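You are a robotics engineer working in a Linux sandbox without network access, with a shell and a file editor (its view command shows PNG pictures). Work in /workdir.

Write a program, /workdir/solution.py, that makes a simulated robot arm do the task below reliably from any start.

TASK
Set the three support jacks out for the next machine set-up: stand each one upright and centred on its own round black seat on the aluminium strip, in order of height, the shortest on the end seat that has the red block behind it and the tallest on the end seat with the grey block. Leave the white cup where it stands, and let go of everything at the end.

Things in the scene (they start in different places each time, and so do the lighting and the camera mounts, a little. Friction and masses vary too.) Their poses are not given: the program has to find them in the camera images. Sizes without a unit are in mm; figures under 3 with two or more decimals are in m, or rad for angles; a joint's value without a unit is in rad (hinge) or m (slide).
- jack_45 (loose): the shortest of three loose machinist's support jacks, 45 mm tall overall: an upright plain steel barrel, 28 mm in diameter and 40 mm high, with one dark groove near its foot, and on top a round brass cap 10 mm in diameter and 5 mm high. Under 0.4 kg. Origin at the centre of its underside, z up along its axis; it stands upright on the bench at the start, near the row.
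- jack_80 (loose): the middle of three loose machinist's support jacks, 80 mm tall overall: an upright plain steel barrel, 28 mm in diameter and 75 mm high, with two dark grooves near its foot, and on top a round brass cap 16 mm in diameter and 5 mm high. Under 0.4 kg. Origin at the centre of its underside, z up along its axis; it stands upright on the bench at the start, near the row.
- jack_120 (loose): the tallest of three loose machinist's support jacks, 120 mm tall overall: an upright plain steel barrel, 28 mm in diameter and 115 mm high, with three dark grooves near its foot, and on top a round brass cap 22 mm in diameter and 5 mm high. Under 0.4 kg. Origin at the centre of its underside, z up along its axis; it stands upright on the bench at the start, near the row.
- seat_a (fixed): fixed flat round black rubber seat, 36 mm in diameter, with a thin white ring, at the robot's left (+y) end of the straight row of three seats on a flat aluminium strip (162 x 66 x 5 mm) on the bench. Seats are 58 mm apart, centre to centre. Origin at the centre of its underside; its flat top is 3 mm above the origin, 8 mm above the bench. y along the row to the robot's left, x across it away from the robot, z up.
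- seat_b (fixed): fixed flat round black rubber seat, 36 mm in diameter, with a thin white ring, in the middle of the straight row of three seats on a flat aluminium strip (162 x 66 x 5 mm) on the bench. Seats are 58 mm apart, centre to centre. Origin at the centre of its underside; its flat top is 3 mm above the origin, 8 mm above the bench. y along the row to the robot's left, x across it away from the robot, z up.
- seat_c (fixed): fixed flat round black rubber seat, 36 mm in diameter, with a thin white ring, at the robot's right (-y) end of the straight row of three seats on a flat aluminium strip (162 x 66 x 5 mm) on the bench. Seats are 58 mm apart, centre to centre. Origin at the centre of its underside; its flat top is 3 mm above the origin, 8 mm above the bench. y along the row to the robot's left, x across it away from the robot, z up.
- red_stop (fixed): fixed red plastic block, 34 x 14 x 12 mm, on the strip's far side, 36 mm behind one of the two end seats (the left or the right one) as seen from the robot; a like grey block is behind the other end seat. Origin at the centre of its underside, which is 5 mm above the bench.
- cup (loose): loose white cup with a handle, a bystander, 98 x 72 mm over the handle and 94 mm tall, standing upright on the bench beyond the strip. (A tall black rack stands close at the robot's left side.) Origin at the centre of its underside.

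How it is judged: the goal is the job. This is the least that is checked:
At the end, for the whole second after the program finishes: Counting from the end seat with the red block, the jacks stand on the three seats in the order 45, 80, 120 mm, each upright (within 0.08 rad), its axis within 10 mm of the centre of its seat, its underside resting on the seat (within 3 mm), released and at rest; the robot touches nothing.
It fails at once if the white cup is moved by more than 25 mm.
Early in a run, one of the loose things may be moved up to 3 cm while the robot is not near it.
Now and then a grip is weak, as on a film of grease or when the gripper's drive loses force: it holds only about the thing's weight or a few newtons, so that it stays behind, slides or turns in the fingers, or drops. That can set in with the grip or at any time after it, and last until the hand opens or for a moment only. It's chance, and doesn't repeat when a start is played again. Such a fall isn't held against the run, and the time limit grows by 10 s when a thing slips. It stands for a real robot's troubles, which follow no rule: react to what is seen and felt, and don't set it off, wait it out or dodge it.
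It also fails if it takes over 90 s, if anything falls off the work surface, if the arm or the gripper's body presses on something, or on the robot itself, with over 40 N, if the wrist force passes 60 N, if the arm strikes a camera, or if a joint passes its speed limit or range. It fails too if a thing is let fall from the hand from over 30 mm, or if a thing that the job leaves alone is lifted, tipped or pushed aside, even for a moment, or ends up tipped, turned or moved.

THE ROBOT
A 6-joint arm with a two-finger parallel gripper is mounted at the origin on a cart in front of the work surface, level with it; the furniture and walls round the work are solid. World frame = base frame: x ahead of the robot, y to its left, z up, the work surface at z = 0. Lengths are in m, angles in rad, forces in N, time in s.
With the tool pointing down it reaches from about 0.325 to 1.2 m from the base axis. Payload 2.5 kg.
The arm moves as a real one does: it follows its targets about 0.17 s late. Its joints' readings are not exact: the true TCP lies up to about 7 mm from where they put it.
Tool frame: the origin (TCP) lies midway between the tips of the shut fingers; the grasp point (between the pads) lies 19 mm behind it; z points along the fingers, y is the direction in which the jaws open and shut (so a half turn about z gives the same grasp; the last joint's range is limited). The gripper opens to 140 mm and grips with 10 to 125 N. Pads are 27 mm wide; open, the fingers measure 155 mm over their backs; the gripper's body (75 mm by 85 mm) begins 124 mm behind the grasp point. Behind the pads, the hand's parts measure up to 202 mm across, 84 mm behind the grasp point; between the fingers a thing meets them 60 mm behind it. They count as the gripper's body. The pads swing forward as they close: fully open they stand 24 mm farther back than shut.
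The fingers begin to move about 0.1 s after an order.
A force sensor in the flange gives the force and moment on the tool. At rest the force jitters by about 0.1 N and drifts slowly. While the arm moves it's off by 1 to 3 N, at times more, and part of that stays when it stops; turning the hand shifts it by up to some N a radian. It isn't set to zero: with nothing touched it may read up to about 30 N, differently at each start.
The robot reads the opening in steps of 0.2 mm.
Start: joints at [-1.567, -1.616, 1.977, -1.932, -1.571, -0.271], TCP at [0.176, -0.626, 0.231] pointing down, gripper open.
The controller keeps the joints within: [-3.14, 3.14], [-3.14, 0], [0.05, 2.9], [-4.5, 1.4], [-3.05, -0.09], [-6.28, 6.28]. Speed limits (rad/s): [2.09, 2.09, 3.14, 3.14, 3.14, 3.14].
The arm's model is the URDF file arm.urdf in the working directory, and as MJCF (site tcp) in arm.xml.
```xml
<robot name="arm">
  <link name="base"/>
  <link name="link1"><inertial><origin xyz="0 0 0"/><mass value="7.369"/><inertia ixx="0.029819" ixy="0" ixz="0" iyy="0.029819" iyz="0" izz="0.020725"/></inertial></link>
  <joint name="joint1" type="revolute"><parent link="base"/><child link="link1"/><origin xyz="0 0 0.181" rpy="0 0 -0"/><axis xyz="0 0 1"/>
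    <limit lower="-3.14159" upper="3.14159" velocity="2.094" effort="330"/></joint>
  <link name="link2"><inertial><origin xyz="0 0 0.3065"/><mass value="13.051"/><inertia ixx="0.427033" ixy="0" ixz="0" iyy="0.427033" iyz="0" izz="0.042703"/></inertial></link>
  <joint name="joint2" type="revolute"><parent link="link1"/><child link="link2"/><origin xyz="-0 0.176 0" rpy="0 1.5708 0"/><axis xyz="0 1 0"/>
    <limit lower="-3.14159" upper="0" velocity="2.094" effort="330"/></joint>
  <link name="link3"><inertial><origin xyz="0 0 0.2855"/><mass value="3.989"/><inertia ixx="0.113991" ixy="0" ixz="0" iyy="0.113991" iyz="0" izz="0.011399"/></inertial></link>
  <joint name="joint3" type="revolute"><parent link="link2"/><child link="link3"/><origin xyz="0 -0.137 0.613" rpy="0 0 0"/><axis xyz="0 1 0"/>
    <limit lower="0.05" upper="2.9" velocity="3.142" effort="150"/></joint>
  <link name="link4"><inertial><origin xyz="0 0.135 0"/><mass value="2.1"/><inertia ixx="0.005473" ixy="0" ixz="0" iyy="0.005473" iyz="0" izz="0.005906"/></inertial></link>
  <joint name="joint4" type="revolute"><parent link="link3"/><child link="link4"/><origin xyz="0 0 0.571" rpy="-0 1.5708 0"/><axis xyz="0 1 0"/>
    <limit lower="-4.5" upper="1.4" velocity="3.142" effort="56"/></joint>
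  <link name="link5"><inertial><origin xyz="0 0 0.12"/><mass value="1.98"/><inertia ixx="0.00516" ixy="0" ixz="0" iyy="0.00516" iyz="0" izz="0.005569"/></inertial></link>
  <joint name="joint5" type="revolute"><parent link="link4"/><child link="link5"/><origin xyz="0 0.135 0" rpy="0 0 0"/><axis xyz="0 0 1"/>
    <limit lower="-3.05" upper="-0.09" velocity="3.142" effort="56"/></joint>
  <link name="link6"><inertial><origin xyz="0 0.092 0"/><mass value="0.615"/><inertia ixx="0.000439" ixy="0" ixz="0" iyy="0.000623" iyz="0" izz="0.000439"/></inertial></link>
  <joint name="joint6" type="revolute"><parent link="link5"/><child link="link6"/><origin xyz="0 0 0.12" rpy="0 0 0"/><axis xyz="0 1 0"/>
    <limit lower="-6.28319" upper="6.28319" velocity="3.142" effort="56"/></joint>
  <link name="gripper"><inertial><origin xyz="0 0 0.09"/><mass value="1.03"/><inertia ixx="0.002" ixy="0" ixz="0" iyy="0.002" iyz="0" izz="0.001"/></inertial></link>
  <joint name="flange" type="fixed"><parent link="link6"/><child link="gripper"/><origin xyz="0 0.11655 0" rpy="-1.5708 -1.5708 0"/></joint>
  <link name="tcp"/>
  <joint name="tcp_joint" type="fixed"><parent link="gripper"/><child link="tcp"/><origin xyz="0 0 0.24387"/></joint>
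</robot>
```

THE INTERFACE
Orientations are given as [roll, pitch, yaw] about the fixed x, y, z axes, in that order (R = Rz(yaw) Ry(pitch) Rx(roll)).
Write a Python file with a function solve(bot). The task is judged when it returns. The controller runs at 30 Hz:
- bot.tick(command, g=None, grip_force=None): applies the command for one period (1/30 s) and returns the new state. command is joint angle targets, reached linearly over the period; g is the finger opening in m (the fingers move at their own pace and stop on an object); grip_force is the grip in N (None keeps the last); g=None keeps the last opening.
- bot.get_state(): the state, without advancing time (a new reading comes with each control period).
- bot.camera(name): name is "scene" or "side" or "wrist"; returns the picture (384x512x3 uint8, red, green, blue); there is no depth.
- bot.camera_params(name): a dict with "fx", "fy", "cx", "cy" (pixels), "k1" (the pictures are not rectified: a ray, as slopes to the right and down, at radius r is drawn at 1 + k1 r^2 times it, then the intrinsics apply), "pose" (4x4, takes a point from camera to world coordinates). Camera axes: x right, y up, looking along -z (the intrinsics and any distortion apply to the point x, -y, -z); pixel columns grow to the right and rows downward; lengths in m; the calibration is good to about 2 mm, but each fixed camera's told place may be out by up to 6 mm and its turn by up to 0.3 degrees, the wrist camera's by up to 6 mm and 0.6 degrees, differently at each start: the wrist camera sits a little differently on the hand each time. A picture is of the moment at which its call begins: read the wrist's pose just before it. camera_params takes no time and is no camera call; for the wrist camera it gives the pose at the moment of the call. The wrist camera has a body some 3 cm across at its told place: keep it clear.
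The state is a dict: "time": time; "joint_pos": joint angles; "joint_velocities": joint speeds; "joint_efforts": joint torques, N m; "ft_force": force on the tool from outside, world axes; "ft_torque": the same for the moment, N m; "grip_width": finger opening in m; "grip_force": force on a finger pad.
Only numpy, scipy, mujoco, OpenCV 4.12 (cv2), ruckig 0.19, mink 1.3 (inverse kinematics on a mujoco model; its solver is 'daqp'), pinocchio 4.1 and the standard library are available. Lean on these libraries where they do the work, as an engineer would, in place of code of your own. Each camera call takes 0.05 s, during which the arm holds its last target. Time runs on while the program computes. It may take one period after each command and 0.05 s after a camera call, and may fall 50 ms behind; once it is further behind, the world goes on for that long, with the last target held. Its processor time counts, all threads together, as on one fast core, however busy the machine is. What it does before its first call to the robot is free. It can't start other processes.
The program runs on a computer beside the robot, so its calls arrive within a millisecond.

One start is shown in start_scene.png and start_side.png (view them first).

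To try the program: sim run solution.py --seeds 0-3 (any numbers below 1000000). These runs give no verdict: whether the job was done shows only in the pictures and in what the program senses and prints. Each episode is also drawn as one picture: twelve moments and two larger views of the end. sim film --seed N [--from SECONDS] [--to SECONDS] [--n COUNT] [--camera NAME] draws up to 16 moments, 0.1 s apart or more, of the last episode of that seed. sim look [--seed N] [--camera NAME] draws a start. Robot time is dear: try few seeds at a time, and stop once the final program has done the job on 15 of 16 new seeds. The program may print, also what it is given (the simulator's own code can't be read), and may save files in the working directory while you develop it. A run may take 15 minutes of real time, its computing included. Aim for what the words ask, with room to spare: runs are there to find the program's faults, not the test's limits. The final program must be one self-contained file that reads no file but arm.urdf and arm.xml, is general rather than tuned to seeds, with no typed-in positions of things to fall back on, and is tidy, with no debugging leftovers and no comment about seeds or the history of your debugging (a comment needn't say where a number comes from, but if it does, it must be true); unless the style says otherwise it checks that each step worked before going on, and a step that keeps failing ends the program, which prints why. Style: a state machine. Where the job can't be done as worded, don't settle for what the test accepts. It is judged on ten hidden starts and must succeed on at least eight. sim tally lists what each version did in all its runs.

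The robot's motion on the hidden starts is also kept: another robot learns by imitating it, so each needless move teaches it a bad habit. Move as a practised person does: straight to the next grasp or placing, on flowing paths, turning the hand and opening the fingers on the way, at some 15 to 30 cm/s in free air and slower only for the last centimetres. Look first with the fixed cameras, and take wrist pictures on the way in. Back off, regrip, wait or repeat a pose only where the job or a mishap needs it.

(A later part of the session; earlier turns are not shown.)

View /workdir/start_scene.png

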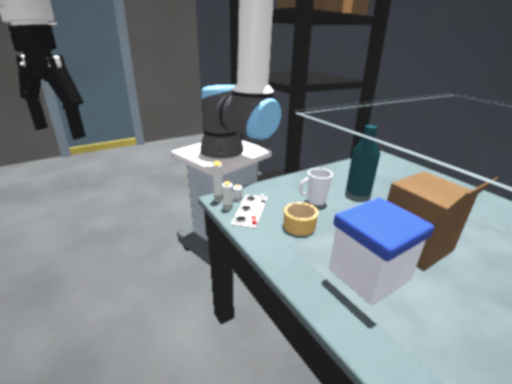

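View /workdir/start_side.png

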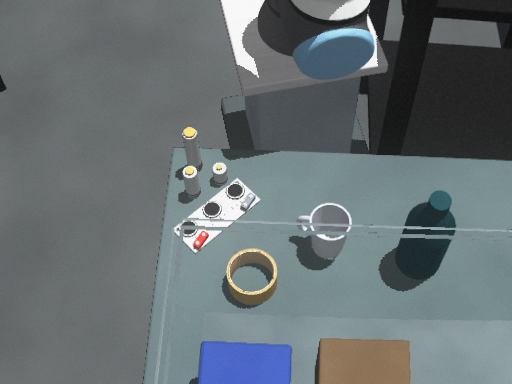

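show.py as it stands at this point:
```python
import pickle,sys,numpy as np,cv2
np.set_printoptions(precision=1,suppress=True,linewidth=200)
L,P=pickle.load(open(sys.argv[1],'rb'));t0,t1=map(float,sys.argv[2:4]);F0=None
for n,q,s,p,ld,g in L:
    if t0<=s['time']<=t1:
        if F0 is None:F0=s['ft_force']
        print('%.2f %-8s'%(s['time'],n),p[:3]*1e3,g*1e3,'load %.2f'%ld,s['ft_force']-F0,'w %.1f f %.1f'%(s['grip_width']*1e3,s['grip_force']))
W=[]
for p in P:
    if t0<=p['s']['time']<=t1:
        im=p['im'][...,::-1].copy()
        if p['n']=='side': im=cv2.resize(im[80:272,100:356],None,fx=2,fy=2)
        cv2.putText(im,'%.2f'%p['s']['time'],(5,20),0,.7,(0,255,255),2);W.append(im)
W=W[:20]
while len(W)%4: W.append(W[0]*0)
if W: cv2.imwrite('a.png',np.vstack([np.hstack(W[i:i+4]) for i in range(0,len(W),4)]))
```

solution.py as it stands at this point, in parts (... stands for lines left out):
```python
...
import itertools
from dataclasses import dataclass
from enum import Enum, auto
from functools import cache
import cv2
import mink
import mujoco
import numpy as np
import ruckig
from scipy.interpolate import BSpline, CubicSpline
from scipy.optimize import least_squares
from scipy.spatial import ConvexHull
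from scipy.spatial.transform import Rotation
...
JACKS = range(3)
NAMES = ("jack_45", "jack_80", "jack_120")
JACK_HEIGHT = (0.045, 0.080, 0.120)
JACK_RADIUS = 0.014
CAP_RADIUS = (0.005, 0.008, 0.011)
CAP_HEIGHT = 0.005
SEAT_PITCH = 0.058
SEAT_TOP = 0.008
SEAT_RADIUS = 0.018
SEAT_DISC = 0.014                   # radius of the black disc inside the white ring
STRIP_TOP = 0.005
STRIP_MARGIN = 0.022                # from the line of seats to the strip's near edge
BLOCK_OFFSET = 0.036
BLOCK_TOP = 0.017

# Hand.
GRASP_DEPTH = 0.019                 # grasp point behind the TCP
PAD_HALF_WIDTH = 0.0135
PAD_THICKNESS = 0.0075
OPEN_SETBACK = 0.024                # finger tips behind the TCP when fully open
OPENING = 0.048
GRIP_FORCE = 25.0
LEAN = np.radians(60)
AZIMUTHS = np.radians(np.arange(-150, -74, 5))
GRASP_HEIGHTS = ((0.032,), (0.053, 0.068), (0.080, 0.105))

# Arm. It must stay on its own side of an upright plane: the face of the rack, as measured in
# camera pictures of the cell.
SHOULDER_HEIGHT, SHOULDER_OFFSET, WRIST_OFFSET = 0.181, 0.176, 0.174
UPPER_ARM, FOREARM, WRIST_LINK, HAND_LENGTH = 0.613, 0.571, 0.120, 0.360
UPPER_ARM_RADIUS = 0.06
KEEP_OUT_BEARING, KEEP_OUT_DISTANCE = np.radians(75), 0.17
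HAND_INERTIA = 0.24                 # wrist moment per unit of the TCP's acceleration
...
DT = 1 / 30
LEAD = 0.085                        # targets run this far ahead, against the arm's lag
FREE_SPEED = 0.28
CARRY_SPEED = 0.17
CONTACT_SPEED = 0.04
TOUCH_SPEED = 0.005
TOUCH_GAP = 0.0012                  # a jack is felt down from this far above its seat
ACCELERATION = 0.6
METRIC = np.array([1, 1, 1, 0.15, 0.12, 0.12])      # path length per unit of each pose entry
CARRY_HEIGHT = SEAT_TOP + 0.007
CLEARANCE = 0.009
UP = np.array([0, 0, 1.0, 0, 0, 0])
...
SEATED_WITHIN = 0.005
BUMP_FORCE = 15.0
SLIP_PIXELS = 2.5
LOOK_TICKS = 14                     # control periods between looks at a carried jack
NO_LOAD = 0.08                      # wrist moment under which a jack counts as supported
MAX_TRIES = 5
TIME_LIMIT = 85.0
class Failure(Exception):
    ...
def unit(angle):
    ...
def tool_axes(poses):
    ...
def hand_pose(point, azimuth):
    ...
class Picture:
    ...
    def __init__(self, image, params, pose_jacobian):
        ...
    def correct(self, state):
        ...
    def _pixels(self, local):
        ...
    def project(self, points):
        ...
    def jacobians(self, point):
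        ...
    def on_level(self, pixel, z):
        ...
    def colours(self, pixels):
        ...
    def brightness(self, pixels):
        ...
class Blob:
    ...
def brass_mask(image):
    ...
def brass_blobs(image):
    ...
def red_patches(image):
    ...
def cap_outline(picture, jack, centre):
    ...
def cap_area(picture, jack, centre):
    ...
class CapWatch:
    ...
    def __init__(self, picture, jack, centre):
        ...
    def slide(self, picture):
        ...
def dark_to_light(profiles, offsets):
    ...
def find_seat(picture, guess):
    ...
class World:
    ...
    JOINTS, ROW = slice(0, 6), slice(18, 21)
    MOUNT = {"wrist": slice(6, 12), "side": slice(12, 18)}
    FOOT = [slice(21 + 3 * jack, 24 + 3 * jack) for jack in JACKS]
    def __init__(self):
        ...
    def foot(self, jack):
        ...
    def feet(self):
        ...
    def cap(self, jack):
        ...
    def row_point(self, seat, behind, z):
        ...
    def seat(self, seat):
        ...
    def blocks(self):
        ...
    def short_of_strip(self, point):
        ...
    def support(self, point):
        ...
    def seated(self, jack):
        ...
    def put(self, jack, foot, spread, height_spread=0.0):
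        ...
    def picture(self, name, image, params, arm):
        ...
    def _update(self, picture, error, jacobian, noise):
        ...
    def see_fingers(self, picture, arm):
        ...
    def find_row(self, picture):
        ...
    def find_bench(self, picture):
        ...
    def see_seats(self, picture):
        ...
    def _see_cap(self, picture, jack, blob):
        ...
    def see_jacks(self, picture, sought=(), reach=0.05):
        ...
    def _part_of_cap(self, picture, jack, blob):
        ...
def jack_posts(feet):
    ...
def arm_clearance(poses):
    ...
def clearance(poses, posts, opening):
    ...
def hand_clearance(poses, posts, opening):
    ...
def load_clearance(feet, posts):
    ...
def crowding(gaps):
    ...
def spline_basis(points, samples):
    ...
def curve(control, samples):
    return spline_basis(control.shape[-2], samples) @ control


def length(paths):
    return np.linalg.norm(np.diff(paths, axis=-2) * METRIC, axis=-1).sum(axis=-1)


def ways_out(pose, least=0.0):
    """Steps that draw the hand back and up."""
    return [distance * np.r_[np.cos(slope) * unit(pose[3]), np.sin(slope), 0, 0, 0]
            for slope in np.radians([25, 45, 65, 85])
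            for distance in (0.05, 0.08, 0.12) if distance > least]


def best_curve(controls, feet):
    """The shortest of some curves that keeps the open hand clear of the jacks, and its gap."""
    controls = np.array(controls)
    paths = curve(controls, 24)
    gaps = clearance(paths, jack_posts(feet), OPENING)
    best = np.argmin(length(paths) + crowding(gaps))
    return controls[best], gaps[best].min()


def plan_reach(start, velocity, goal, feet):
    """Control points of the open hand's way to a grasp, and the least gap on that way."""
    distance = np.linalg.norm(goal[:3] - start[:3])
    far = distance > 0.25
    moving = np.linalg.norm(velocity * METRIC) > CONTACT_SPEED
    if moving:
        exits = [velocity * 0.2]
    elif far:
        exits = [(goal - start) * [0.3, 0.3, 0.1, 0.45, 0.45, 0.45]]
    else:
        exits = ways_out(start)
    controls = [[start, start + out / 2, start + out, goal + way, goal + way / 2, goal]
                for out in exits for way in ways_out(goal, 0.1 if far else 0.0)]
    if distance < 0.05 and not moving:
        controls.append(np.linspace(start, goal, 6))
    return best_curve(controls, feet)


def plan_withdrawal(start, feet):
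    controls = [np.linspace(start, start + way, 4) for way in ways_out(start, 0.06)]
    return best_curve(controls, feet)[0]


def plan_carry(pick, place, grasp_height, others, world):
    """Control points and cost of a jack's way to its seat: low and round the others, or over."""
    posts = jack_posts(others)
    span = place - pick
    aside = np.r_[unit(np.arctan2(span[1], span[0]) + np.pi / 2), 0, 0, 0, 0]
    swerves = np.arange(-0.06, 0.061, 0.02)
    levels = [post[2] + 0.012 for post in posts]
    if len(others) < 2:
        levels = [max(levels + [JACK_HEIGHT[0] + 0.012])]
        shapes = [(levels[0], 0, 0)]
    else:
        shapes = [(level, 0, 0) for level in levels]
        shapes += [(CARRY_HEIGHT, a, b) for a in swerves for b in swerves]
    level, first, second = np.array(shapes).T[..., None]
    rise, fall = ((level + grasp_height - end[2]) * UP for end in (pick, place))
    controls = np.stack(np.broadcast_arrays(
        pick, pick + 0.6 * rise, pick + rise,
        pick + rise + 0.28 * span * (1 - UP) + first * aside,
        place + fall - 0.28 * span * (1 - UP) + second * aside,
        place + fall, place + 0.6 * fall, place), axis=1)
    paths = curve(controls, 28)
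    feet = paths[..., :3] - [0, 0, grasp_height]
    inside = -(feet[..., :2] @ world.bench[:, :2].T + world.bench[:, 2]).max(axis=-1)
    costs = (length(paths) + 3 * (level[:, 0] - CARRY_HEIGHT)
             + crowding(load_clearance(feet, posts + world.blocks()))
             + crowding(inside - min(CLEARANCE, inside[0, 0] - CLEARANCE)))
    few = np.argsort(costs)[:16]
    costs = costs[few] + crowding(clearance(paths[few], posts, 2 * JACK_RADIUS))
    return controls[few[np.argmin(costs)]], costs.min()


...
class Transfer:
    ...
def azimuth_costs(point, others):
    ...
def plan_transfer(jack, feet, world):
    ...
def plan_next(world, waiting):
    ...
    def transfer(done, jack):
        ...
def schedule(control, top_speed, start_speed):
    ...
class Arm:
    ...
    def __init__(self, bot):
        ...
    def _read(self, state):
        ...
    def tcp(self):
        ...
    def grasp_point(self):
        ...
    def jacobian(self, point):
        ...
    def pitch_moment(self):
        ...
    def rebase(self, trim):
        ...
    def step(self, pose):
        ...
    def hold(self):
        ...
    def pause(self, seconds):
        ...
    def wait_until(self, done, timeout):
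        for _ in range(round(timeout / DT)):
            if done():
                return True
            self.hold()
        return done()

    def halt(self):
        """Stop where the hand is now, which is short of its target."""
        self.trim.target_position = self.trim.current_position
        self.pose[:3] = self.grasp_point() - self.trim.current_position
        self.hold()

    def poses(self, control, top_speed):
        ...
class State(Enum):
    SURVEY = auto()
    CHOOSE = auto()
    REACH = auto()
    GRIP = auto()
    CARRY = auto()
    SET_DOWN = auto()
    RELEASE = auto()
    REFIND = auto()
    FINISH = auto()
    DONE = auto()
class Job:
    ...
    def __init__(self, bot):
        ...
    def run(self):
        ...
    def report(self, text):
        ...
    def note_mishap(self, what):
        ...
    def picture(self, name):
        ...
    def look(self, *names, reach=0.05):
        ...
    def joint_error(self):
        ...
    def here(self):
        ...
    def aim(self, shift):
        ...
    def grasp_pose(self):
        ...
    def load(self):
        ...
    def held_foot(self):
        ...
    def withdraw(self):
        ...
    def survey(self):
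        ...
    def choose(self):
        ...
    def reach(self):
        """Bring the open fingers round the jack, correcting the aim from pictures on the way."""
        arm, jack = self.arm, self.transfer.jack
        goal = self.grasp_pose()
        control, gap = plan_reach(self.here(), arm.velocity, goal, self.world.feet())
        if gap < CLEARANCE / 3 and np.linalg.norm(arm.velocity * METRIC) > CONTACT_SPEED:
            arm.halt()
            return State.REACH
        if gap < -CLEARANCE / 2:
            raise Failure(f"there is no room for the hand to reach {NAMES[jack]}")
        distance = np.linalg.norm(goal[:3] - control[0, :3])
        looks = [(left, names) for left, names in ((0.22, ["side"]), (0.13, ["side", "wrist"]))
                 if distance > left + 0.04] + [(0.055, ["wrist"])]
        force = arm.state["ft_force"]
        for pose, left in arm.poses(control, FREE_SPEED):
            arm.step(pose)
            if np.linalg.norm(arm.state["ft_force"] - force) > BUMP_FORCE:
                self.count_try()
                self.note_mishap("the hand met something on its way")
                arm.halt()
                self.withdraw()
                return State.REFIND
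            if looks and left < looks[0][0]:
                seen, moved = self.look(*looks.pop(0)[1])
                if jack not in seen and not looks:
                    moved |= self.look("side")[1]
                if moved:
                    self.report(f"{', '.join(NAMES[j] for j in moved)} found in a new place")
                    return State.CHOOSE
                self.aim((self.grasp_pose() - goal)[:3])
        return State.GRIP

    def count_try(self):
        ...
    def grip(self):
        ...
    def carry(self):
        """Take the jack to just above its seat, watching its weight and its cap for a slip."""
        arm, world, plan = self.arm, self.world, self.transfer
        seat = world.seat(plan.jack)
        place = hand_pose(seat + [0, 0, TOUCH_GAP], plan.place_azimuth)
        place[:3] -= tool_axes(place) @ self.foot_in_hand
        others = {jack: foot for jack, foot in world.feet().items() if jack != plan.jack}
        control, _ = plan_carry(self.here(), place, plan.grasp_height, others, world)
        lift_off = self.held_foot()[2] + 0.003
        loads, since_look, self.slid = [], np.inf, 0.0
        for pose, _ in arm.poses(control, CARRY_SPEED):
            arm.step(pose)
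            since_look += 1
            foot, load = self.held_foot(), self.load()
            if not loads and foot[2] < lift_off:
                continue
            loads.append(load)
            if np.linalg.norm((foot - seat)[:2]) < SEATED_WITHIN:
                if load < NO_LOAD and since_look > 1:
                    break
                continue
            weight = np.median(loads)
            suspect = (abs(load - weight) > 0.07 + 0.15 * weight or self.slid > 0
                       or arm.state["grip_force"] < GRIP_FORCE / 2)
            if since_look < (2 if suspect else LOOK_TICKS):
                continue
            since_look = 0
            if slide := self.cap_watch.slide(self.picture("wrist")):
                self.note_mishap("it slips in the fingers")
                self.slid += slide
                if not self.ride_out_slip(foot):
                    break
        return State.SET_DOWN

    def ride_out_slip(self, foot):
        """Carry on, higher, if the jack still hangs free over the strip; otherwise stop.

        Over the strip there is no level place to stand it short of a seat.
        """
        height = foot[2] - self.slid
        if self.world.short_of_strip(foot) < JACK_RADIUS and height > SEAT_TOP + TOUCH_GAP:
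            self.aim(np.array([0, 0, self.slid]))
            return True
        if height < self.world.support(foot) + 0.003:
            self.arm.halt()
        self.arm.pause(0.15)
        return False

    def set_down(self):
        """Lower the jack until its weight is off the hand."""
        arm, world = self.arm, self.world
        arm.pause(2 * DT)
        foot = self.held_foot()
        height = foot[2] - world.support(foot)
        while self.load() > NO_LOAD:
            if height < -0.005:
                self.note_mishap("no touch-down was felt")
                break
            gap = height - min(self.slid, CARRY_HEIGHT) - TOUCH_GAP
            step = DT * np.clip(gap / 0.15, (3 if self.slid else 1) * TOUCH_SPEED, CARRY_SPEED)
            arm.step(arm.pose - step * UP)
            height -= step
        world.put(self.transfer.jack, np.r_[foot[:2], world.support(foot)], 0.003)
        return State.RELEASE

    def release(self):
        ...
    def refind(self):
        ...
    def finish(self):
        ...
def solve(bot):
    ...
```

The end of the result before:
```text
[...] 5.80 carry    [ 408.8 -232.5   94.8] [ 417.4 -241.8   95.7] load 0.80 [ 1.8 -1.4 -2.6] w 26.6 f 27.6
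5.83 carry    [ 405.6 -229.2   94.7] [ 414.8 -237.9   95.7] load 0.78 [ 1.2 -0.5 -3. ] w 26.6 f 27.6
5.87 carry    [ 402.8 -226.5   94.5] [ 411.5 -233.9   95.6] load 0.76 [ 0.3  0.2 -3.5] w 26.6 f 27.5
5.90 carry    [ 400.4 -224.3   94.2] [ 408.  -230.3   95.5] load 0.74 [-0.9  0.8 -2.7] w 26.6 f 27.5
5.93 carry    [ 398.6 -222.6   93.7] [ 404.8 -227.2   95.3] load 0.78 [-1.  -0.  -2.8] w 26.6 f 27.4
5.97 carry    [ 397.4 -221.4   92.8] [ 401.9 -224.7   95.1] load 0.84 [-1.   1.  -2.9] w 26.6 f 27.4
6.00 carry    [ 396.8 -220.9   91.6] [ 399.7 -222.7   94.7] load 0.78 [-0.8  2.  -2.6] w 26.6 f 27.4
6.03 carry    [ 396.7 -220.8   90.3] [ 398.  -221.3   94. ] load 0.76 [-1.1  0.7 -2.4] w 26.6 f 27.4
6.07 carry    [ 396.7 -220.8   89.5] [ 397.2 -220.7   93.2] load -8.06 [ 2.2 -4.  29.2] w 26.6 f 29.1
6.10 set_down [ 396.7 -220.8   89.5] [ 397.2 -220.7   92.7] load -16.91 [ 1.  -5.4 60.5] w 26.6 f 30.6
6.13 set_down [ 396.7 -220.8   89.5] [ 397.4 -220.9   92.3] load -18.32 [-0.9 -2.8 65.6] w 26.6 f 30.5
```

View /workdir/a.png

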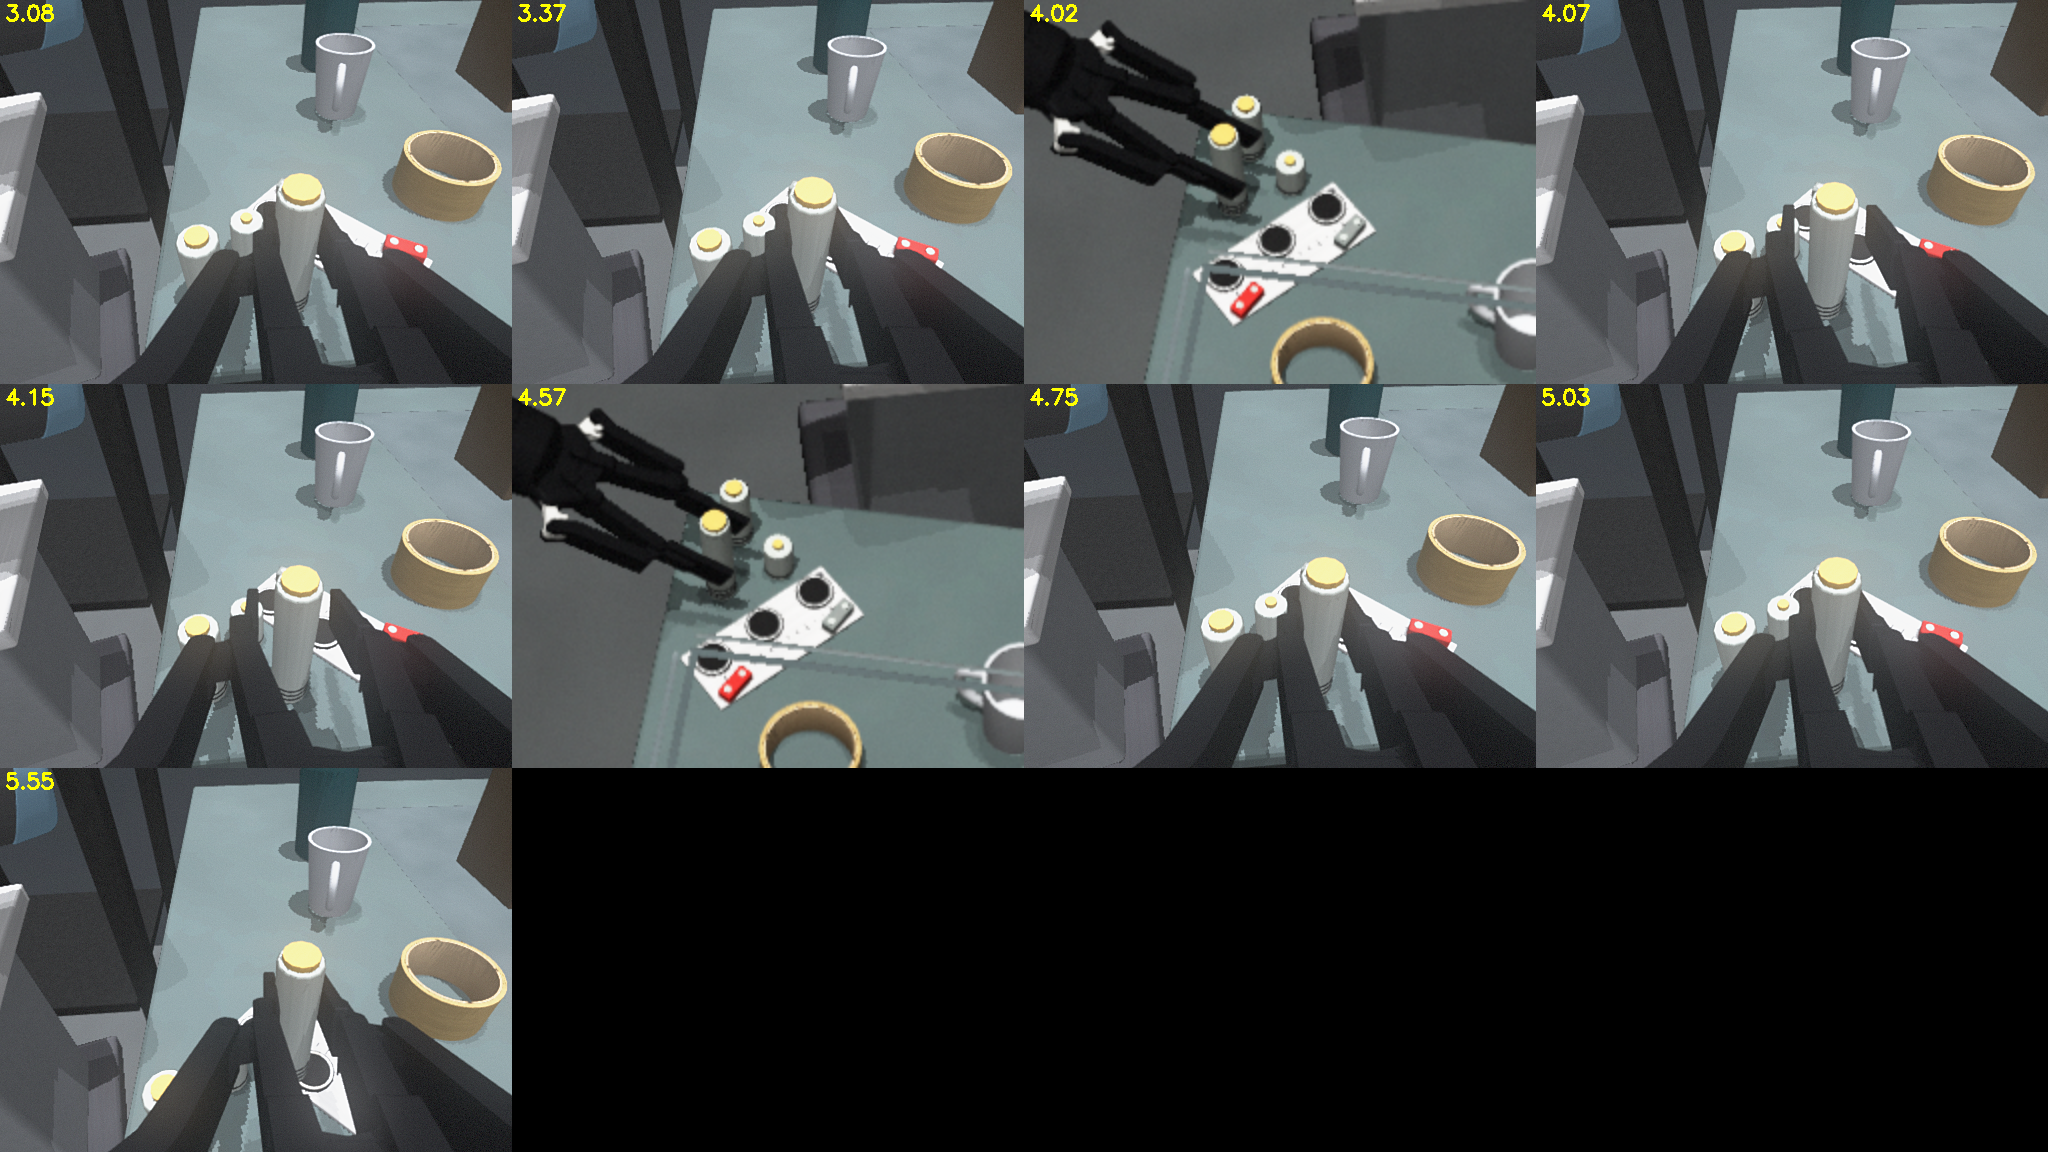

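```bash
cd /workdir; python show.py data/run_1799226224598.pkl 4.7 5.65 | cut -c1-120; sim film --seed 16 --from 5.0 --to 6.17 --n 12 --camera wrist
```

```text
4.72 grip     [ 377.7 -307.4   80. ] [ 379.  -305.7   80.7] load 0.01 [0. 0. 0.] w 29.9 f 0.0
4.75 grip     [ 377.7 -307.4   80. ] [ 379.1 -305.7   80.8] load -0.62 [-0.7  0.   2.1] w 26.6 f 27.9
4.83 carry    [ 378.8 -305.7   80. ] [ 379.1 -305.7   80.8] load -0.32 [-0.7 -0.6  1.3] w 26.6 f 27.9
4.87 carry    [ 378.8 -305.7   80.2] [ 379.1 -305.7   80.8] load -0.29 [-0.3 -0.3  1. ] w 26.6 f 27.9
4.90 carry    [ 378.8 -305.7   80.9] [ 379.1 -305.7   80.8] load -0.01 [-0.4 -0.3 -0.1] w 26.6 f 27.8
4.93 carry    [ 378.8 -305.7   82.2] [ 379.1 -305.7   81. ] load 0.84 [-0.3  0.4 -3.5] w 26.6 f 27.6
4.97 carry    [ 378.9 -305.7   84.3] [ 379.1 -305.6   81.3] load 0.89 [-0.3 -0.4 -3.6] w 26.6 f 27.6
5.00 carry    [ 378.9 -305.5   87.4] [ 379.  -305.6   82.2] load 0.91 [-0.4 -0.3 -4.7] w 26.6 f 27.7
5.03 carry    [ 379.  -305.    90.2] [ 379.  -305.5   83.8] load 0.90 [ 0.3  0.7 -5.3] w 26.6 f 27.6
5.12 carry    [ 379.2 -304.    92.1] [ 379.2 -305.    90.4] load 0.63 [-0.5  0.7 -2. ] w 26.6 f 27.7
5.15 carry    [ 379.6 -302.    93.4] [ 379.3 -304.8   92.7] load 0.81 [-0.1 -0.4 -1.9] w 26.6 f 27.7
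5.18 carry    [ 380.3 -299.2   94.2] [ 379.4 -304.2   94.3] load 0.84 [ 0.  -0.8 -2.5] w 26.6 f 27.7
5.22 carry    [ 381.3 -295.7   94.6] [ 379.8 -303.    95.4] load 0.84 [-1.3 -1.7 -2.3] w 26.6 f 27.7
5.25 carry    [ 383.  -291.8   94.9] [ 380.3 -300.8   96. ] load 0.84 [-0.8 -1.4 -2.5] w 26.6 f 27.7
5.28 carry    [ 385.6 -287.4   95. ] [ 381.1 -297.9   96.3] load 0.86 [-1.8 -1.1 -3.6] w 26.6 f 27.7
5.32 carry    [ 389. -283.   95.] [ 382.5 -294.2   96.4] load 0.86 [-2.1  0.1 -3.7] w 26.6 f 27.7
5.35 carry    [ 393. -279.   95.] [ 384.6 -290.    96.4] load 0.85 [-2.1 -0.2 -2.9] w 26.6 f 27.7
5.38 carry    [ 397.2 -275.2   95. ] [ 387.5 -285.6   96.2] load 0.80 [-1.8 -0.2 -3.4] w 26.6 f 27.7
5.42 carry    [ 401.5 -271.6   95. ] [ 391.1 -281.2   96.1] load 0.81 [-2.1  0.2 -4.1] w 26.6 f 27.7
5.45 carry    [ 405.8 -267.9   95. ] [ 395.2 -277.1   96. ] load 0.83 [-1.4  0.5 -3.6] w 26.6 f 27.6
5.48 carry    [ 409.9 -264.    95. ] [ 399.5 -273.3   95.9] load 0.84 [-0.7  0.2 -3.6] w 26.6 f 27.6
5.52 carry    [ 413.3 -260.1   95. ] [ 403.9 -269.6   95.8] load 0.83 [-0.3 -0.3 -3.3] w 26.6 f 27.6
5.55 carry    [ 415.8 -256.3   95. ] [ 408.2 -265.8   95.8] load 0.79 [ 0.6 -0.2 -3.3] w 26.6 f 27.6
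5.63 carry    [ 417.2 -252.7   95. ] [ 416.3 -256.3   95.7] load 0.71 [ 0.2  1.1 -2.6] w 26.6 f 27.6
picture: /workdir/pics/part_1_16.png
```

View /workdir/pics/part_1_16.png

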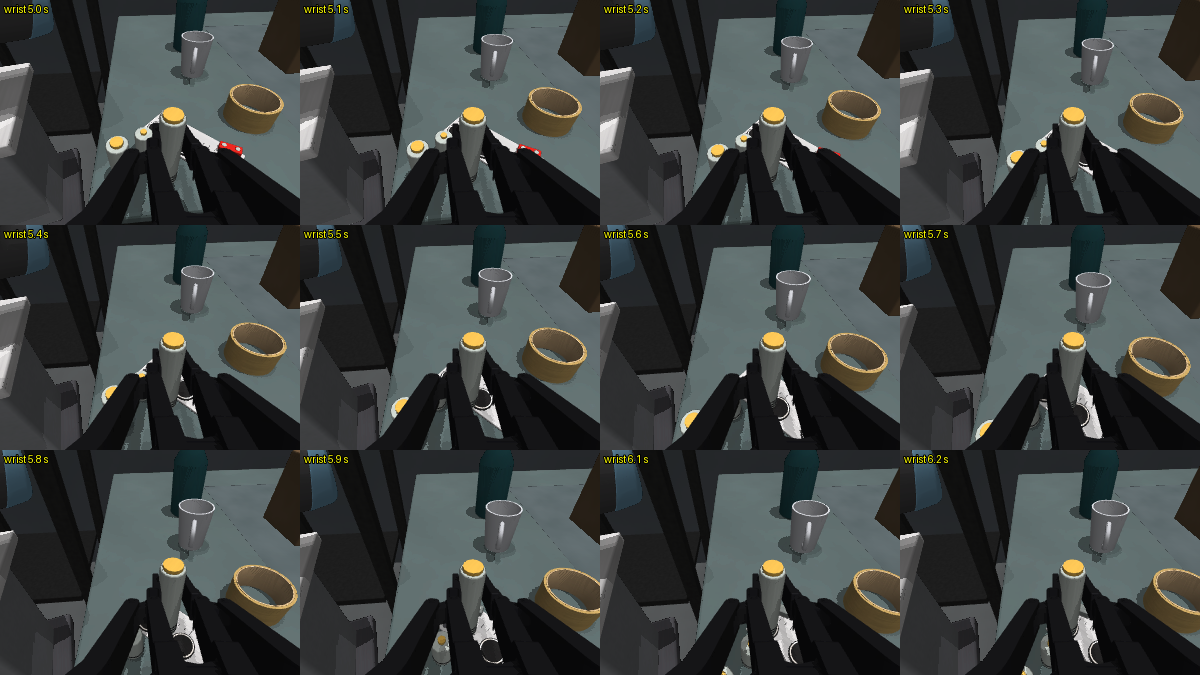

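```bash
cd /workdir; python - <<'E'
s=open('solution.py').read()
def rep(a,b):
    global s
    assert s.count(a)==1,(s.count(a),a); s=s.replace(a,b)
def between(a,b,new):
    global s
    i=s.index(a);j=s.index(b,i);s=s[:i]+new+s[j:]
rep("GRIP_FORCE = 25.0","GRIP_FORCE = 13.0                   # light, so that a jack that lands early yields in the pads")
between("        loads, since_look, self.slid","    def set_down",'''        loads, since_look, self.slid = [], np.inf, 0.0
        final_look = 0.013
        for pose, left in arm.poses(control, CARRY_SPEED):
            arm.step(pose)
            since_look += 1
            foot, load = self.held_foot(), self.load()
            # The load reading is off for one period after a picture.
            if since_look < 2 or (not loads and foot[2] < lift_off):
                continue
            loads.append(load)
            if np.linalg.norm((foot - seat)[:2]) < SEATED_WITHIN:
                if load < NO_LOAD:
                    arm.halt()
                    break
                continue
            weight = np.median(loads)
            suspect = (abs(load - weight) > 0.07 + 0.15 * weight or self.slid > 0
                       or arm.state["grip_force"] < GRIP_FORCE / 2)
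            if left < final_look:
                final_look = 0.0
            elif not suspect and (since_look < LOOK_TICKS or (len(loads) > 1 and left < 0.04)):
                continue
            since_look = 0
            if slide := self.cap_watch.slide(self.picture("wrist")):
                self.note_mishap("it slips in the fingers")
                self.slid += slide
                if not self.ride_out_slip(foot):
                    break
        return State.SET_DOWN

    def ride_out_slip(self, foot):
        """Carry on, higher, if the jack still hangs free over the strip; otherwise stop.

        Over the strip there is no level place to stand it short of a seat. A jack that has come
        down is being dragged over, so the hand returns to where that was seen.
        """
        height = foot[2] - self.slid
        if self.world.short_of_strip(foot) < JACK_RADIUS and height > SEAT_TOP + TOUCH_GAP:
            self.aim(np.array([0, 0, self.slid]))
            return True
        if height < self.world.support(foot) + 0.003:
            self.arm.halt(axes=slice(0, 2))
        self.arm.pause(0.15)
        return False

''')
between("    def halt(self)","    def poses",'''    def halt(self, axes=slice(0, 3)):
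        """Stop where the hand is now, which is short of its target."""
        self.trim.target_position = self.trim.current_position
        self.pose[axes] = (self.grasp_point() - self.trim.current_position)[axes]
        self.hold()

''')
open('solution.py','w').write(s)
E
cat solution.py wrap.txt > dev.py; sim run dev.py --seeds 19-24 | grep -v -e drawn -e ' grip '
```

```text
seed 19: ran (14.67 s)
  peaks (forces smoothed over 0.04 s; joint_speed as a share of its limit): {'wrist_N': 12.47, 'joint_speed': 0.57}
  printed:
      1.5 s  jack_80 found in a new place
     13.3 s  OK
    err [[-0.4, 0.7, 0.0], [-1.0, 1.6, 0.0], [-1.0, 0.1, 0.0]] red 1
    data/run_1799226319674.pkl
seed 20: ran (14.07 s)
  peaks (forces smoothed over 0.04 s; joint_speed as a share of its limit): {'wrist_N': 9.24, 'joint_speed': 0.56}
  printed:
     12.7 s  OK
    err [[-0.6, 0.1, 0.0], [-1.0, 0.1, 0.0], [-0.7, 0.5, 0.0]] red -1
    data/run_1799226312455.pkl
seed 21: ran (15.35 s)
  peaks (forces smoothed over 0.04 s; joint_speed as a share of its limit): {'wrist_N': 12.54, 'joint_speed': 0.58}
  printed:
      6.0 s  jack_120 found in a new place
     13.9 s  OK
    err [[0.0, 0.0, 0.0], [-0.4, 0.2, 0.0], [-1.5, -0.7, 0.0]] red -1
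    data/run_1799226312189.pkl
seed 22: ran (14.63 s)
  peaks (forces smoothed over 0.04 s; joint_speed as a share of its limit): {'wrist_N': 10.17, 'joint_speed': 0.56}
  printed:
     13.2 s  OK
    err [[0.4, 0.4, 0.0], [-0.7, 0.6, 0.0], [-1.4, 0.6, 0.0]] red -1
    data/run_1799226317276.pkl
seed 23: ran (14.3 s)
  peaks (forces smoothed over 0.04 s; joint_speed as a share of its limit): {'wrist_N': 14.06, 'joint_speed': 0.54}
  printed:
     12.9 s  OK
    err [[-0.0, 0.2, 0.0], [-0.4, 0.3, 0.0], [-0.7, -0.3, 0.0]] red 1
    data/run_1799226327992.pkl
seed 24: ran (14.25 s)
  peaks (forces smoothed over 0.04 s; joint_speed as a share of its limit): {'wrist_N': 9.83, 'joint_speed': 0.57}
  printed:
     12.8 s  OK
    err [[-0.4, 0.7, 0.0], [-0.3, 0.7, 0.0], [-1.6, 0.2, 0.0]] red -1
    data/run_1799226330297.pkl
6 run
```

```bash
cd /workdir; python show.py data/run_1799226312189.pkl 2.0 7.2 | awk '$1>4.6' | cut -c1-120 | awk 'NR%2'; python - <<'E'
import pickle,glob
for f in sorted(glob.glob('data/run*'))[-6:]:
    L,P=pickle.load(open(f,'rb'));print(' '.join('%s%.1f'%(p['n'][0],p['s']['time']) for p in P))
E
```

View /workdir/a.png

```text
4.63 set_down [ 454.4 -317.5   40.3] [ 455.3 -319.    42.2] load -0.39 [-0.7  0.3  1.8] w 25.9 f 15.6
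4.75 release  [ 454.4 -317.5   40.6] [ 455.3 -319.    42.1] load 0.11 [-0.6 -0.  -0. ] w 28.2 f 0.0
4.82 release  [ 454.4 -317.5   40.6] [ 455.3 -319.    42. ] load -0.02 [-0.3  0.5  0.1] w 44.1 f 0.0
4.93 reach    [ 454.3 -317.5   40.3] [ 455.3 -319.    42.1] load -0.02 [-0.9  0.8  0.1] w 48.0 f 0.0
5.00 reach    [ 454.3 -317.6   42.2] [ 455.3 -319.    42.3] load -0.01 [-0.5  0.5  0.1] w 48.0 f 0.0
5.07 reach    [ 454.2 -318.1   47.4] [ 455.2 -319.    43.6] load 0.00 [-0.6  0.5 -1.2] w 48.0 f 0.0
5.13 reach    [ 453.8 -318.7   55.5] [ 455.1 -319.2   47.7] load -0.02 [-0.   1.3 -1.3] w 48.0 f 0.0
5.20 reach    [ 452.3 -319.2   66.2] [ 454.8 -319.9   55.1] load -0.02 [-0.3  0.3 -1.7] w 48.0 f 0.0
5.27 reach    [ 447.6 -319.    78.5] [ 453.7 -320.6   65.2] load -0.04 [ 0.2  1.1 -1.7] w 48.0 f 0.0
5.33 reach    [ 438.9 -317.6   91. ] [ 450.2 -320.9   77.4] load -0.02 [ 1.7 -0.8 -1. ] w 48.0 f 0.0
5.40 reach    [ 426.5 -315.2  103.4] [ 442.6 -320.    90.2] load -0.02 [1.  1.  1.5] w 48.0 f 0.0
5.47 reach    [ 412.7 -312.3  115. ] [ 431.  -318.1  103. ] load -0.03 [1.3 1.6 0.5] w 48.0 f 0.0
5.53 reach    [ 398.4 -309.2  125.8] [ 417.1 -315.4  115.2] load -0.02 [-0.7  1.7  1. ] w 48.0 f 0.0
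5.60 reach    [ 383.7 -305.9  136. ] [ 402.6 -312.4  126.4] load -0.01 [-0.  -0.4 -0.2] w 48.0 f 0.0
5.67 reach    [ 368.9 -302.4  145.3] [ 387.7 -309.1  136.8] load -0.02 [0.6 1.5 0.4] w 48.0 f 0.0
5.73 reach    [ 355.6 -299.3  152.5] [ 372.7 -305.7  146.3] load 0.00 [0.1 0.7 0.6] w 48.0 f 0.0
5.80 reach    [ 344.1 -296.4  157.5] [ 358.8 -302.3  154. ] load 0.01 [ 0.1 -0.4  0.6] w 48.0 f 0.0
5.87 reach    [ 334.5 -293.9  159.8] [ 346.8 -299.3  159.5] load 0.01 [-0.3 -0.2  1.3] w 48.0 f 0.0
5.93 reach    [ 327.3 -291.7  158.9] [ 336.8 -296.5  162.4] load 0.01 [-1.7  0.3  0.5] w 48.0 f 0.0
6.10 reach    [ 322.3 -290.2  155.8] [ 322.3 -291.5  158.2] load 0.15 [-1.   1.3  0.4] w 48.0 f 0.0
6.17 reach    [ 317.9 -288.6  153.5] [ 320.  -290.5  156.3] load 0.05 [-0.2  1.   0.5] w 48.0 f 0.0
6.23 reach    [ 315.5 -287.7  154.1] [ 317.3 -289.6  154.6] load 0.06 [-0.5  0.2 -0.3] w 48.0 f 0.0
6.30 reach    [ 315.4 -287.5  158.2] [ 315.3 -288.6  154.8] load 0.06 [-1.1  0.9 -1.6] w 48.0 f 0.0
6.37 reach    [ 317.  -287.9  164.9] [ 315.1 -288.3  158.2] load 0.01 [-0.6  0.9 -1.6] w 48.0 f 0.0
6.43 reach    [ 319.9 -288.6  174. ] [ 316.6 -288.7  164.4] load 0.02 [-1.1  1.5 -1.7] w 48.0 f 0.0
6.50 reach    [ 323.8 -289.5  184. ] [ 319.3 -289.5  173. ] load -0.00 [-0.5  1.  -0.6] w 48.0 f 0.0
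6.57 reach    [ 327.6 -290.3  191.4] [ 323.2 -290.6  183.1] load -0.02 [0.  0.9 0.1] w 48.0 f 0.0
6.63 reach    [ 331.  -290.9  195.9] [ 327.1 -291.7  191.7] load 0.00 [ 0.2  0.8 -0.1] w 48.0 f 0.0
6.70 reach    [ 333.9 -291.1  196.6] [ 330.8 -292.4  197.2] load 0.02 [-0.4 -0.2  1.3] w 48.0 f 0.0
6.77 reach    [ 336.1 -290.9  193.1] [ 333.9 -292.7  199.1] load 0.02 [-0.5  0.2  1.6] w 48.0 f 0.0
6.83 reach    [ 337.7 -290.5  186.3] [ 336.4 -292.7  196.7] load 0.04 [-0.1  0.6  1. ] w 48.0 f 0.0
6.90 reach    [ 338.8 -289.8  176.8] [ 338.1 -292.3  190.6] load 0.05 [0.1 1.  1. ] w 48.0 f 0.0
6.97 reach    [ 339.7 -288.8  164.6] [ 339.3 -291.6  181.5] load 0.04 [0.3 1.  0.8] w 48.0 f 0.0
7.08 reach    [ 340.5 -287.7  149.8] [ 340.8 -290.   159.9] load 0.29 [-0.2 -0.3 -2.2] w 48.0 f 0.0
7.15 reach    [ 341.2 -286.5  135.5] [ 341.3 -288.9  148.8] load 0.05 [0.5 0.8 0.3] w 48.0 f 0.0
s0.0 w0.1 s1.6 s2.0 w2.1 w2.4 s3.0 w3.1 w3.4 w4.0 s4.7 w4.8 w6.0 s6.0 w7.0 s7.6 w7.8 w8.1 w8.6 w8.9 s9.6 w9.8 w10.6 s11.2 w11.4 w11.7 w12.3 s12.9 w13.1 s13.9 w14.0
s0.0 w0.1 s1.5 s1.9 w2.0 w2.4 s2.9 w3.1 w3.4 w3.9 s4.6 w4.8 w5.7 s6.3 w6.5 w6.8 w7.2 s7.9 w8.1 w8.9 s9.0 s9.6 w9.8 w10.1 w10.6 w11.0 s11.6 w11.8 s12.7 w12.7
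s0.0 w0.1 s1.5 s1.9 w2.0 w2.4 s2.9 w3.1 w3.4 w3.9 s4.6 w4.8 w5.9 s6.5 w6.7 w7.0 w7.5 w7.7 s8.5 w8.6 w9.5 s10.2 w10.3 w10.6 w11.1 w11.8 s12.2 w12.3 s13.2 w13.3
s0.0 w0.1 s1.5 s1.9 w2.0 w2.3 s2.9 w3.1 w3.4 w3.9 s4.6 w4.7 w6.0 s6.6 w6.8 w7.0 w7.6 w8.0 s8.6 w8.8 w9.6 s9.7 s10.3 w10.5 w10.8 w11.4 s12.2 w12.4 s13.3 w13.3
s0.0 w0.1 s1.5 s1.9 w2.0 w2.3 s2.9 w3.1 w3.4 w3.9 s4.6 w4.7 w6.0 s6.6 w6.8 w7.0 w7.6 w7.9 s8.5 w8.7 w9.4 s9.4 s10.1 w10.3 w10.6 w11.1 s11.9 w12.0 s12.9 w12.9
s0.0 w0.1 s1.4 s1.9 w1.9 w2.2 s2.8 w3.0 w3.3 w3.8 w4.3 s5.0 w5.2 w6.2 s6.7 w6.9 w7.2 w7.7 s8.3 w8.5 w9.5 s10.2 w10.3 w10.6 w11.2 s11.8 w12.0 s12.8 w12.9
```

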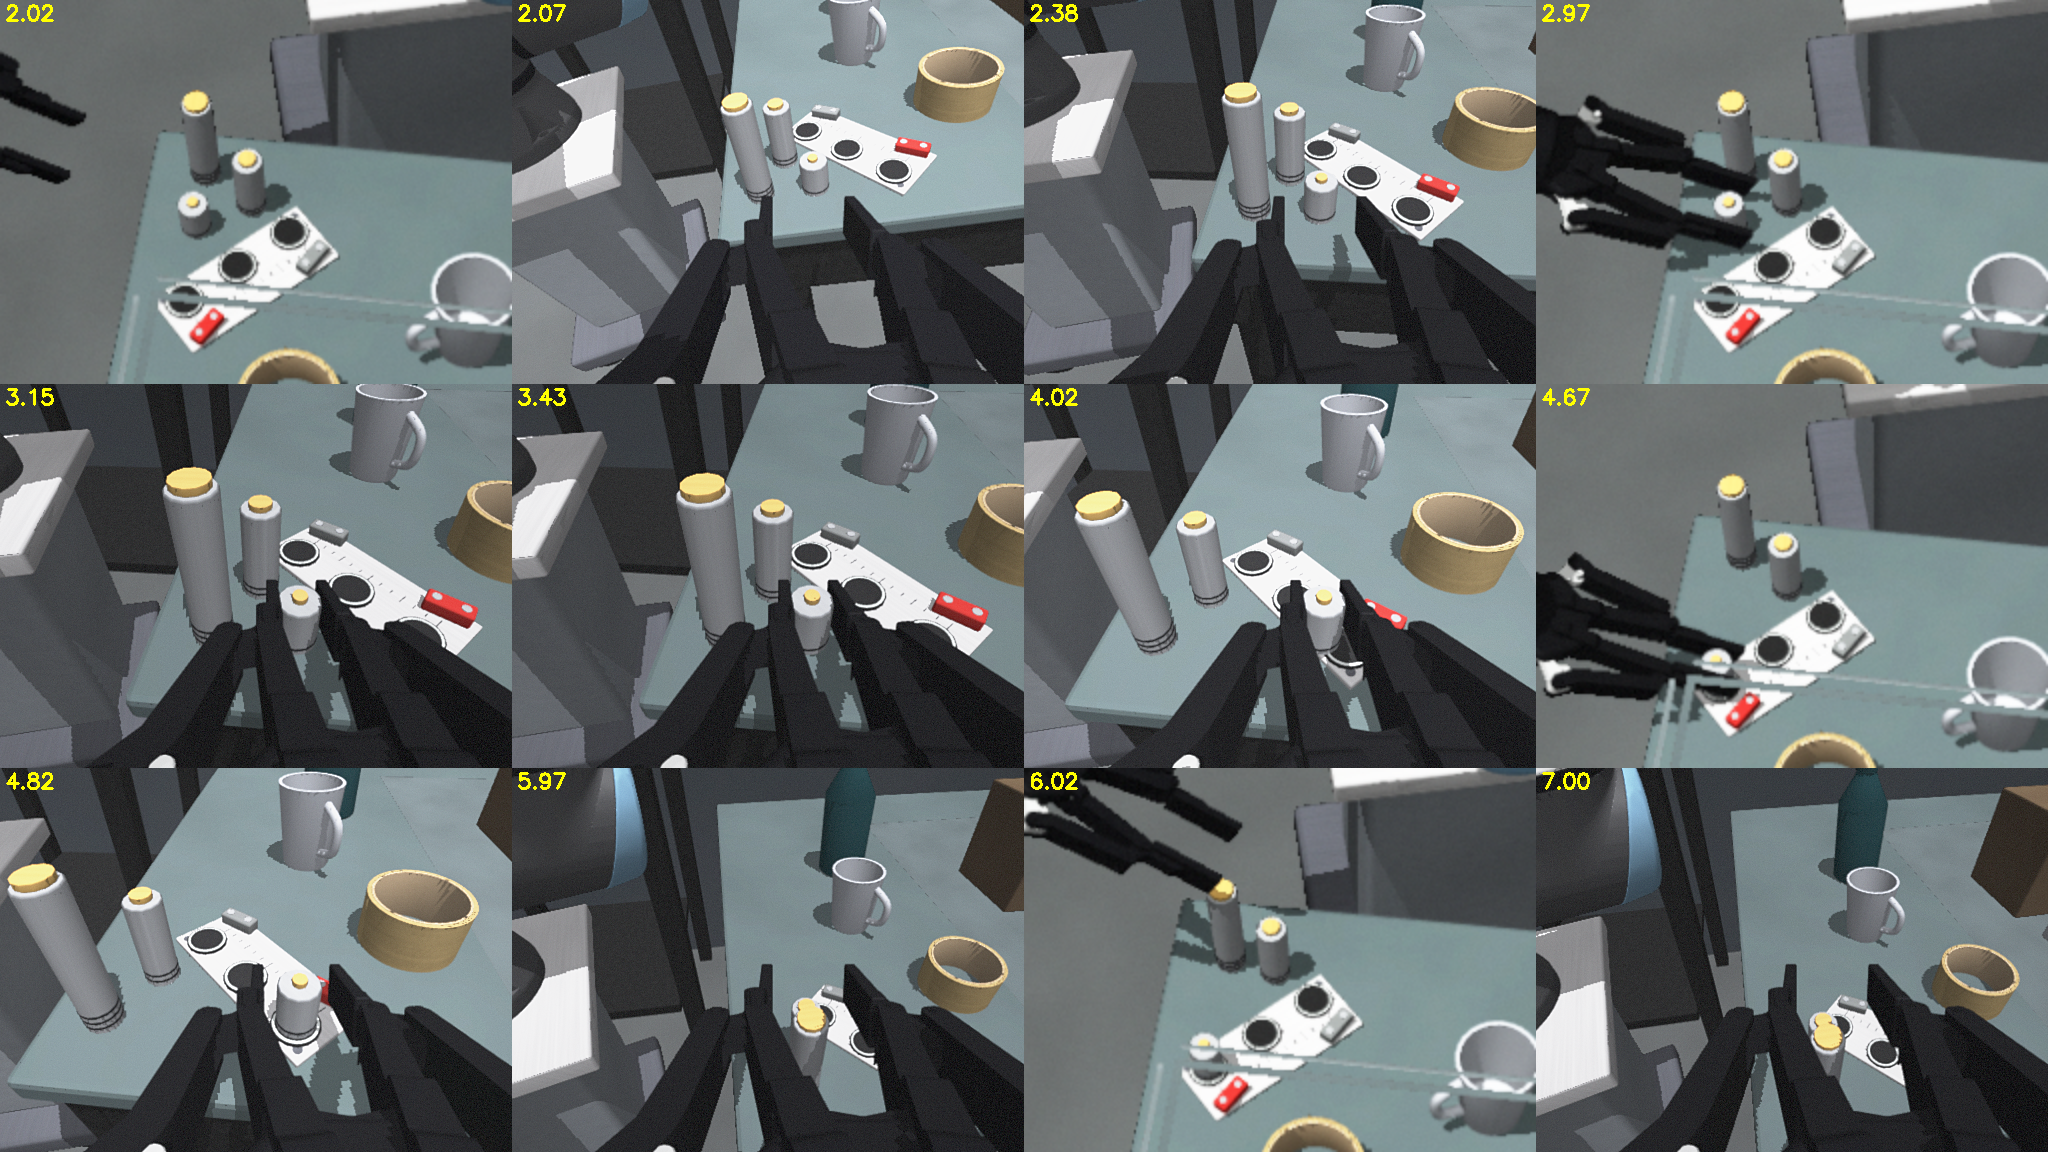

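```bash
cd /workdir; python - <<'E'
s=open('solution.py').read()
def rep(a,b):
    global s
    assert s.count(a)==1,(s.count(a),a); s=s.replace(a,b)
def between(a,b,new):
    global s
    i=s.index(a);j=s.index(b,i);s=s[:i]+new+s[j:]
between("def ways_out","def best_curve",'''def ways_out(pose, distances):
    """Steps that draw the hand back and up."""
    return [distance * np.r_[np.cos(slope) * unit(pose[3]), np.sin(slope), 0, 0, 0]
            for slope in np.radians([25, 45, 65, 85]) for distance in distances]


''')
between("    distance = np.linalg.norm(goal[:3] - start[:3])\n    far","def plan_carry",'''    distance = np.linalg.norm(goal[:3] - start[:3])
    if np.linalg.norm(velocity * METRIC) > CONTACT_SPEED:
        exits = [velocity * min(0.2, 1.5 * distance)]
        entries = ways_out(goal, np.minimum(np.array([0.35, 0.55]) * distance, 0.12))
    elif distance > 0.25:
        exits = [(goal - start) * [0.3, 0.3, 0.1, 0.45, 0.45, 0.45]]
        entries = ways_out(goal, [0.12])
    else:
        exits, entries = (ways_out(pose, [0.05, 0.08, 0.12]) for pose in (start, goal))
        if distance < 0.06:
            exits.append((goal - start) / 3)
            entries.append((start - goal) / 3)
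    return best_curve([[start, start + out / 2, start + out, goal + way, goal + way / 2, goal]
                       for out in exits for way in entries], feet)


def plan_withdrawal(start, feet):
    controls = [np.linspace(start, start + way, 4) for way in ways_out(start, [0.08, 0.12])]
    return best_curve(controls, feet)[0]


''')
between("        distance = np.linalg.norm(goal[:3] - control[0, :3])","        force = arm.state",'''        distance = np.linalg.norm(goal[:3] - control[0, :3])
        if distance > 0.17:
            looks = [(0.13, ["side", "wrist"]), (0.055, ["wrist"])]
        elif distance > 0.11:
            looks = [(0.11, ["side"]), (0.055, ["wrist"])]
        else:
            looks = [(0.055, ["wrist"])]
        if distance > 0.35:
            looks.insert(0, (0.22, ["side"]))
''')
open('solution.py','w').write(s)
w=open('wrap.txt').read()
w=w.replace("            return bot.tick(q, g, f)","""            if cur[0] == 'carry':
                k = job.transfer.jack; cnt[0] += 1
                if job.grips[k] == 1 and cnt[0] == when[k]: slack[0] = True; print('  inject', k, cnt[0], round(job.arm.state['time'], 2), 'short of strip %.0f' % (1e3 * job.world.short_of_strip(job.held_foot())))
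            elif cur[0] == 'grip': cnt[0] = 0
            if g: slack[0] = False
            return bot.tick(q, 0.0275 if slack[0] else g, f)""").replace("    cur = ['']","    cur = ['']; cnt = [0]; slack = [False]; when = np.random.default_rng().integers(8, 24, 3)")
open('wrap_inj.txt','w').write(w)
E
cat solution.py wrap_inj.txt > inj.py; sim run inj.py --seeds 30-33 | grep -v -e drawn
```

```text
seed 30: ran (16.47 s)
  peaks (forces smoothed over 0.04 s; joint_speed as a share of its limit): {'wrist_N': 11.15, 'joint_speed': 0.58}
  printed:
      1.4 s  jack_120 found in a new place
    3.08 grip 2 0.08 [-115. -115.] w 27.1 inhand [ -0.1   0.  -80. ]
      inject 2 12 3.55 short of strip 79
    6.72 grip 1 0.053 [-85. -80.] w 25.9 inhand [ -0.2   0.  -53. ]
      inject 1 19 7.42 short of strip 5
    10.02 grip 0 0.032 [-140. -140.] w 25.9 inhand [  0.   -0.  -32.3]
      inject 0 21 10.78 short of strip 39
     10.9 s  jack_45: it slips in the fingers
    12.48 grip 0 0.032 [-130. -130.] w 25.9 inhand [ -0.1   0.  -31.9]
     15.1 s  OK
    err [[-0.1, 0.4, 0.0], [-2.2, -2.3, 0.0], [-1.1, 1.3, 0.0]] red -1
    data/run_1799226409555.pkl
seed 31: ran (16.48 s)
  peaks (forces smoothed over 0.04 s; joint_speed as a share of its limit): {'wrist_N': 10.25, 'joint_speed': 0.57}
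  printed:
      2.3 s  jack_120 found in a new place
    3.48 grip 2 0.08 [-95. -95.] w 27.1 inhand [ -0.1   0.  -80. ]
      inject 2 12 3.95 short of strip 13
    7.35 grip 1 0.053 [-140. -140.] w 25.9 inhand [ -0.3   0.  -53.2]
      inject 1 13 7.85 short of strip 69
      8.0 s  jack_80: it slips in the fingers
    9.60 grip 1 0.068 [-125. -140.] w 25.9 inhand [  0.2  -0.  -67.9]
    13.00 grip 0 0.032 [-140. -140.] w 25.9 inhand [ -0.3   0.  -32.4]
      inject 0 20 13.78 short of strip -16
     15.1 s  OK
    err [[0.6, 0.5, 0.0], [-0.5, -0.0, 0.0], [-0.9, -0.4, 0.0]] red 1
    data/run_1799226405568.pkl
seed 32: ran (12.13 s)
  peaks (forces smoothed over 0.04 s; joint_speed as a share of its limit): {'wrist_N': 39.53, 'joint_speed': 0.57}
  printed:
      1.4 s  jack_45 found in a new place
    3.05 grip 2 0.08 [-115. -115.] w 27.1 inhand [ -0.   0. -80.]
      inject 2 14 3.58 short of strip 65
    7.07 grip 1 0.053 [-140. -140.] w 25.9 inhand [ -0.1   0.  -53.1]
      inject 1 13 7.57 short of strip 15
      7.8 s  jack_80: it slips in the fingers
     10.7 s  FAILED jack_80 no longer stands upright in view
    err [[-23.8, -113.4, -8.0], [-19.7, 7.0, -3.0], [-1.1, 0.1, 0.0]] red 1
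    data/run_1799226405494.pkl
seed 33: ran (17.35 s)
  peaks (forces smoothed over 0.04 s; joint_speed as a share of its limit): {'wrist_N': 12.46, 'joint_speed': 0.59}
  printed:
      1.4 s  jack_45 found in a new place
    3.05 grip 2 0.08 [-105. -105.] w 27.2 inhand [ -0.1   0.  -80.1]
      inject 2 20 3.78 short of strip 79
    7.05 grip 1 0.053 [-85. -80.] w 25.9 inhand [ -0.1   0.  -53. ]
      inject 1 21 7.87 short of strip -14
    10.40 grip 0 0.032 [-145. -145.] w 25.9 inhand [ -0.3   0.  -32.3]
      inject 0 21 11.17 short of strip 44
     11.3 s  jack_45: it slips in the fingers
    13.27 grip 0 0.032 [-105.  -80.] w 25.9 inhand [  0.3  -0.  -31.8]
     15.9 s  OK
    err [[-1.1, -0.3, 0.0], [-0.1, -0.1, 0.0], [-2.4, 0.7, 0.0]] red -1
    data/run_1799226415479.pkl
4 run
```

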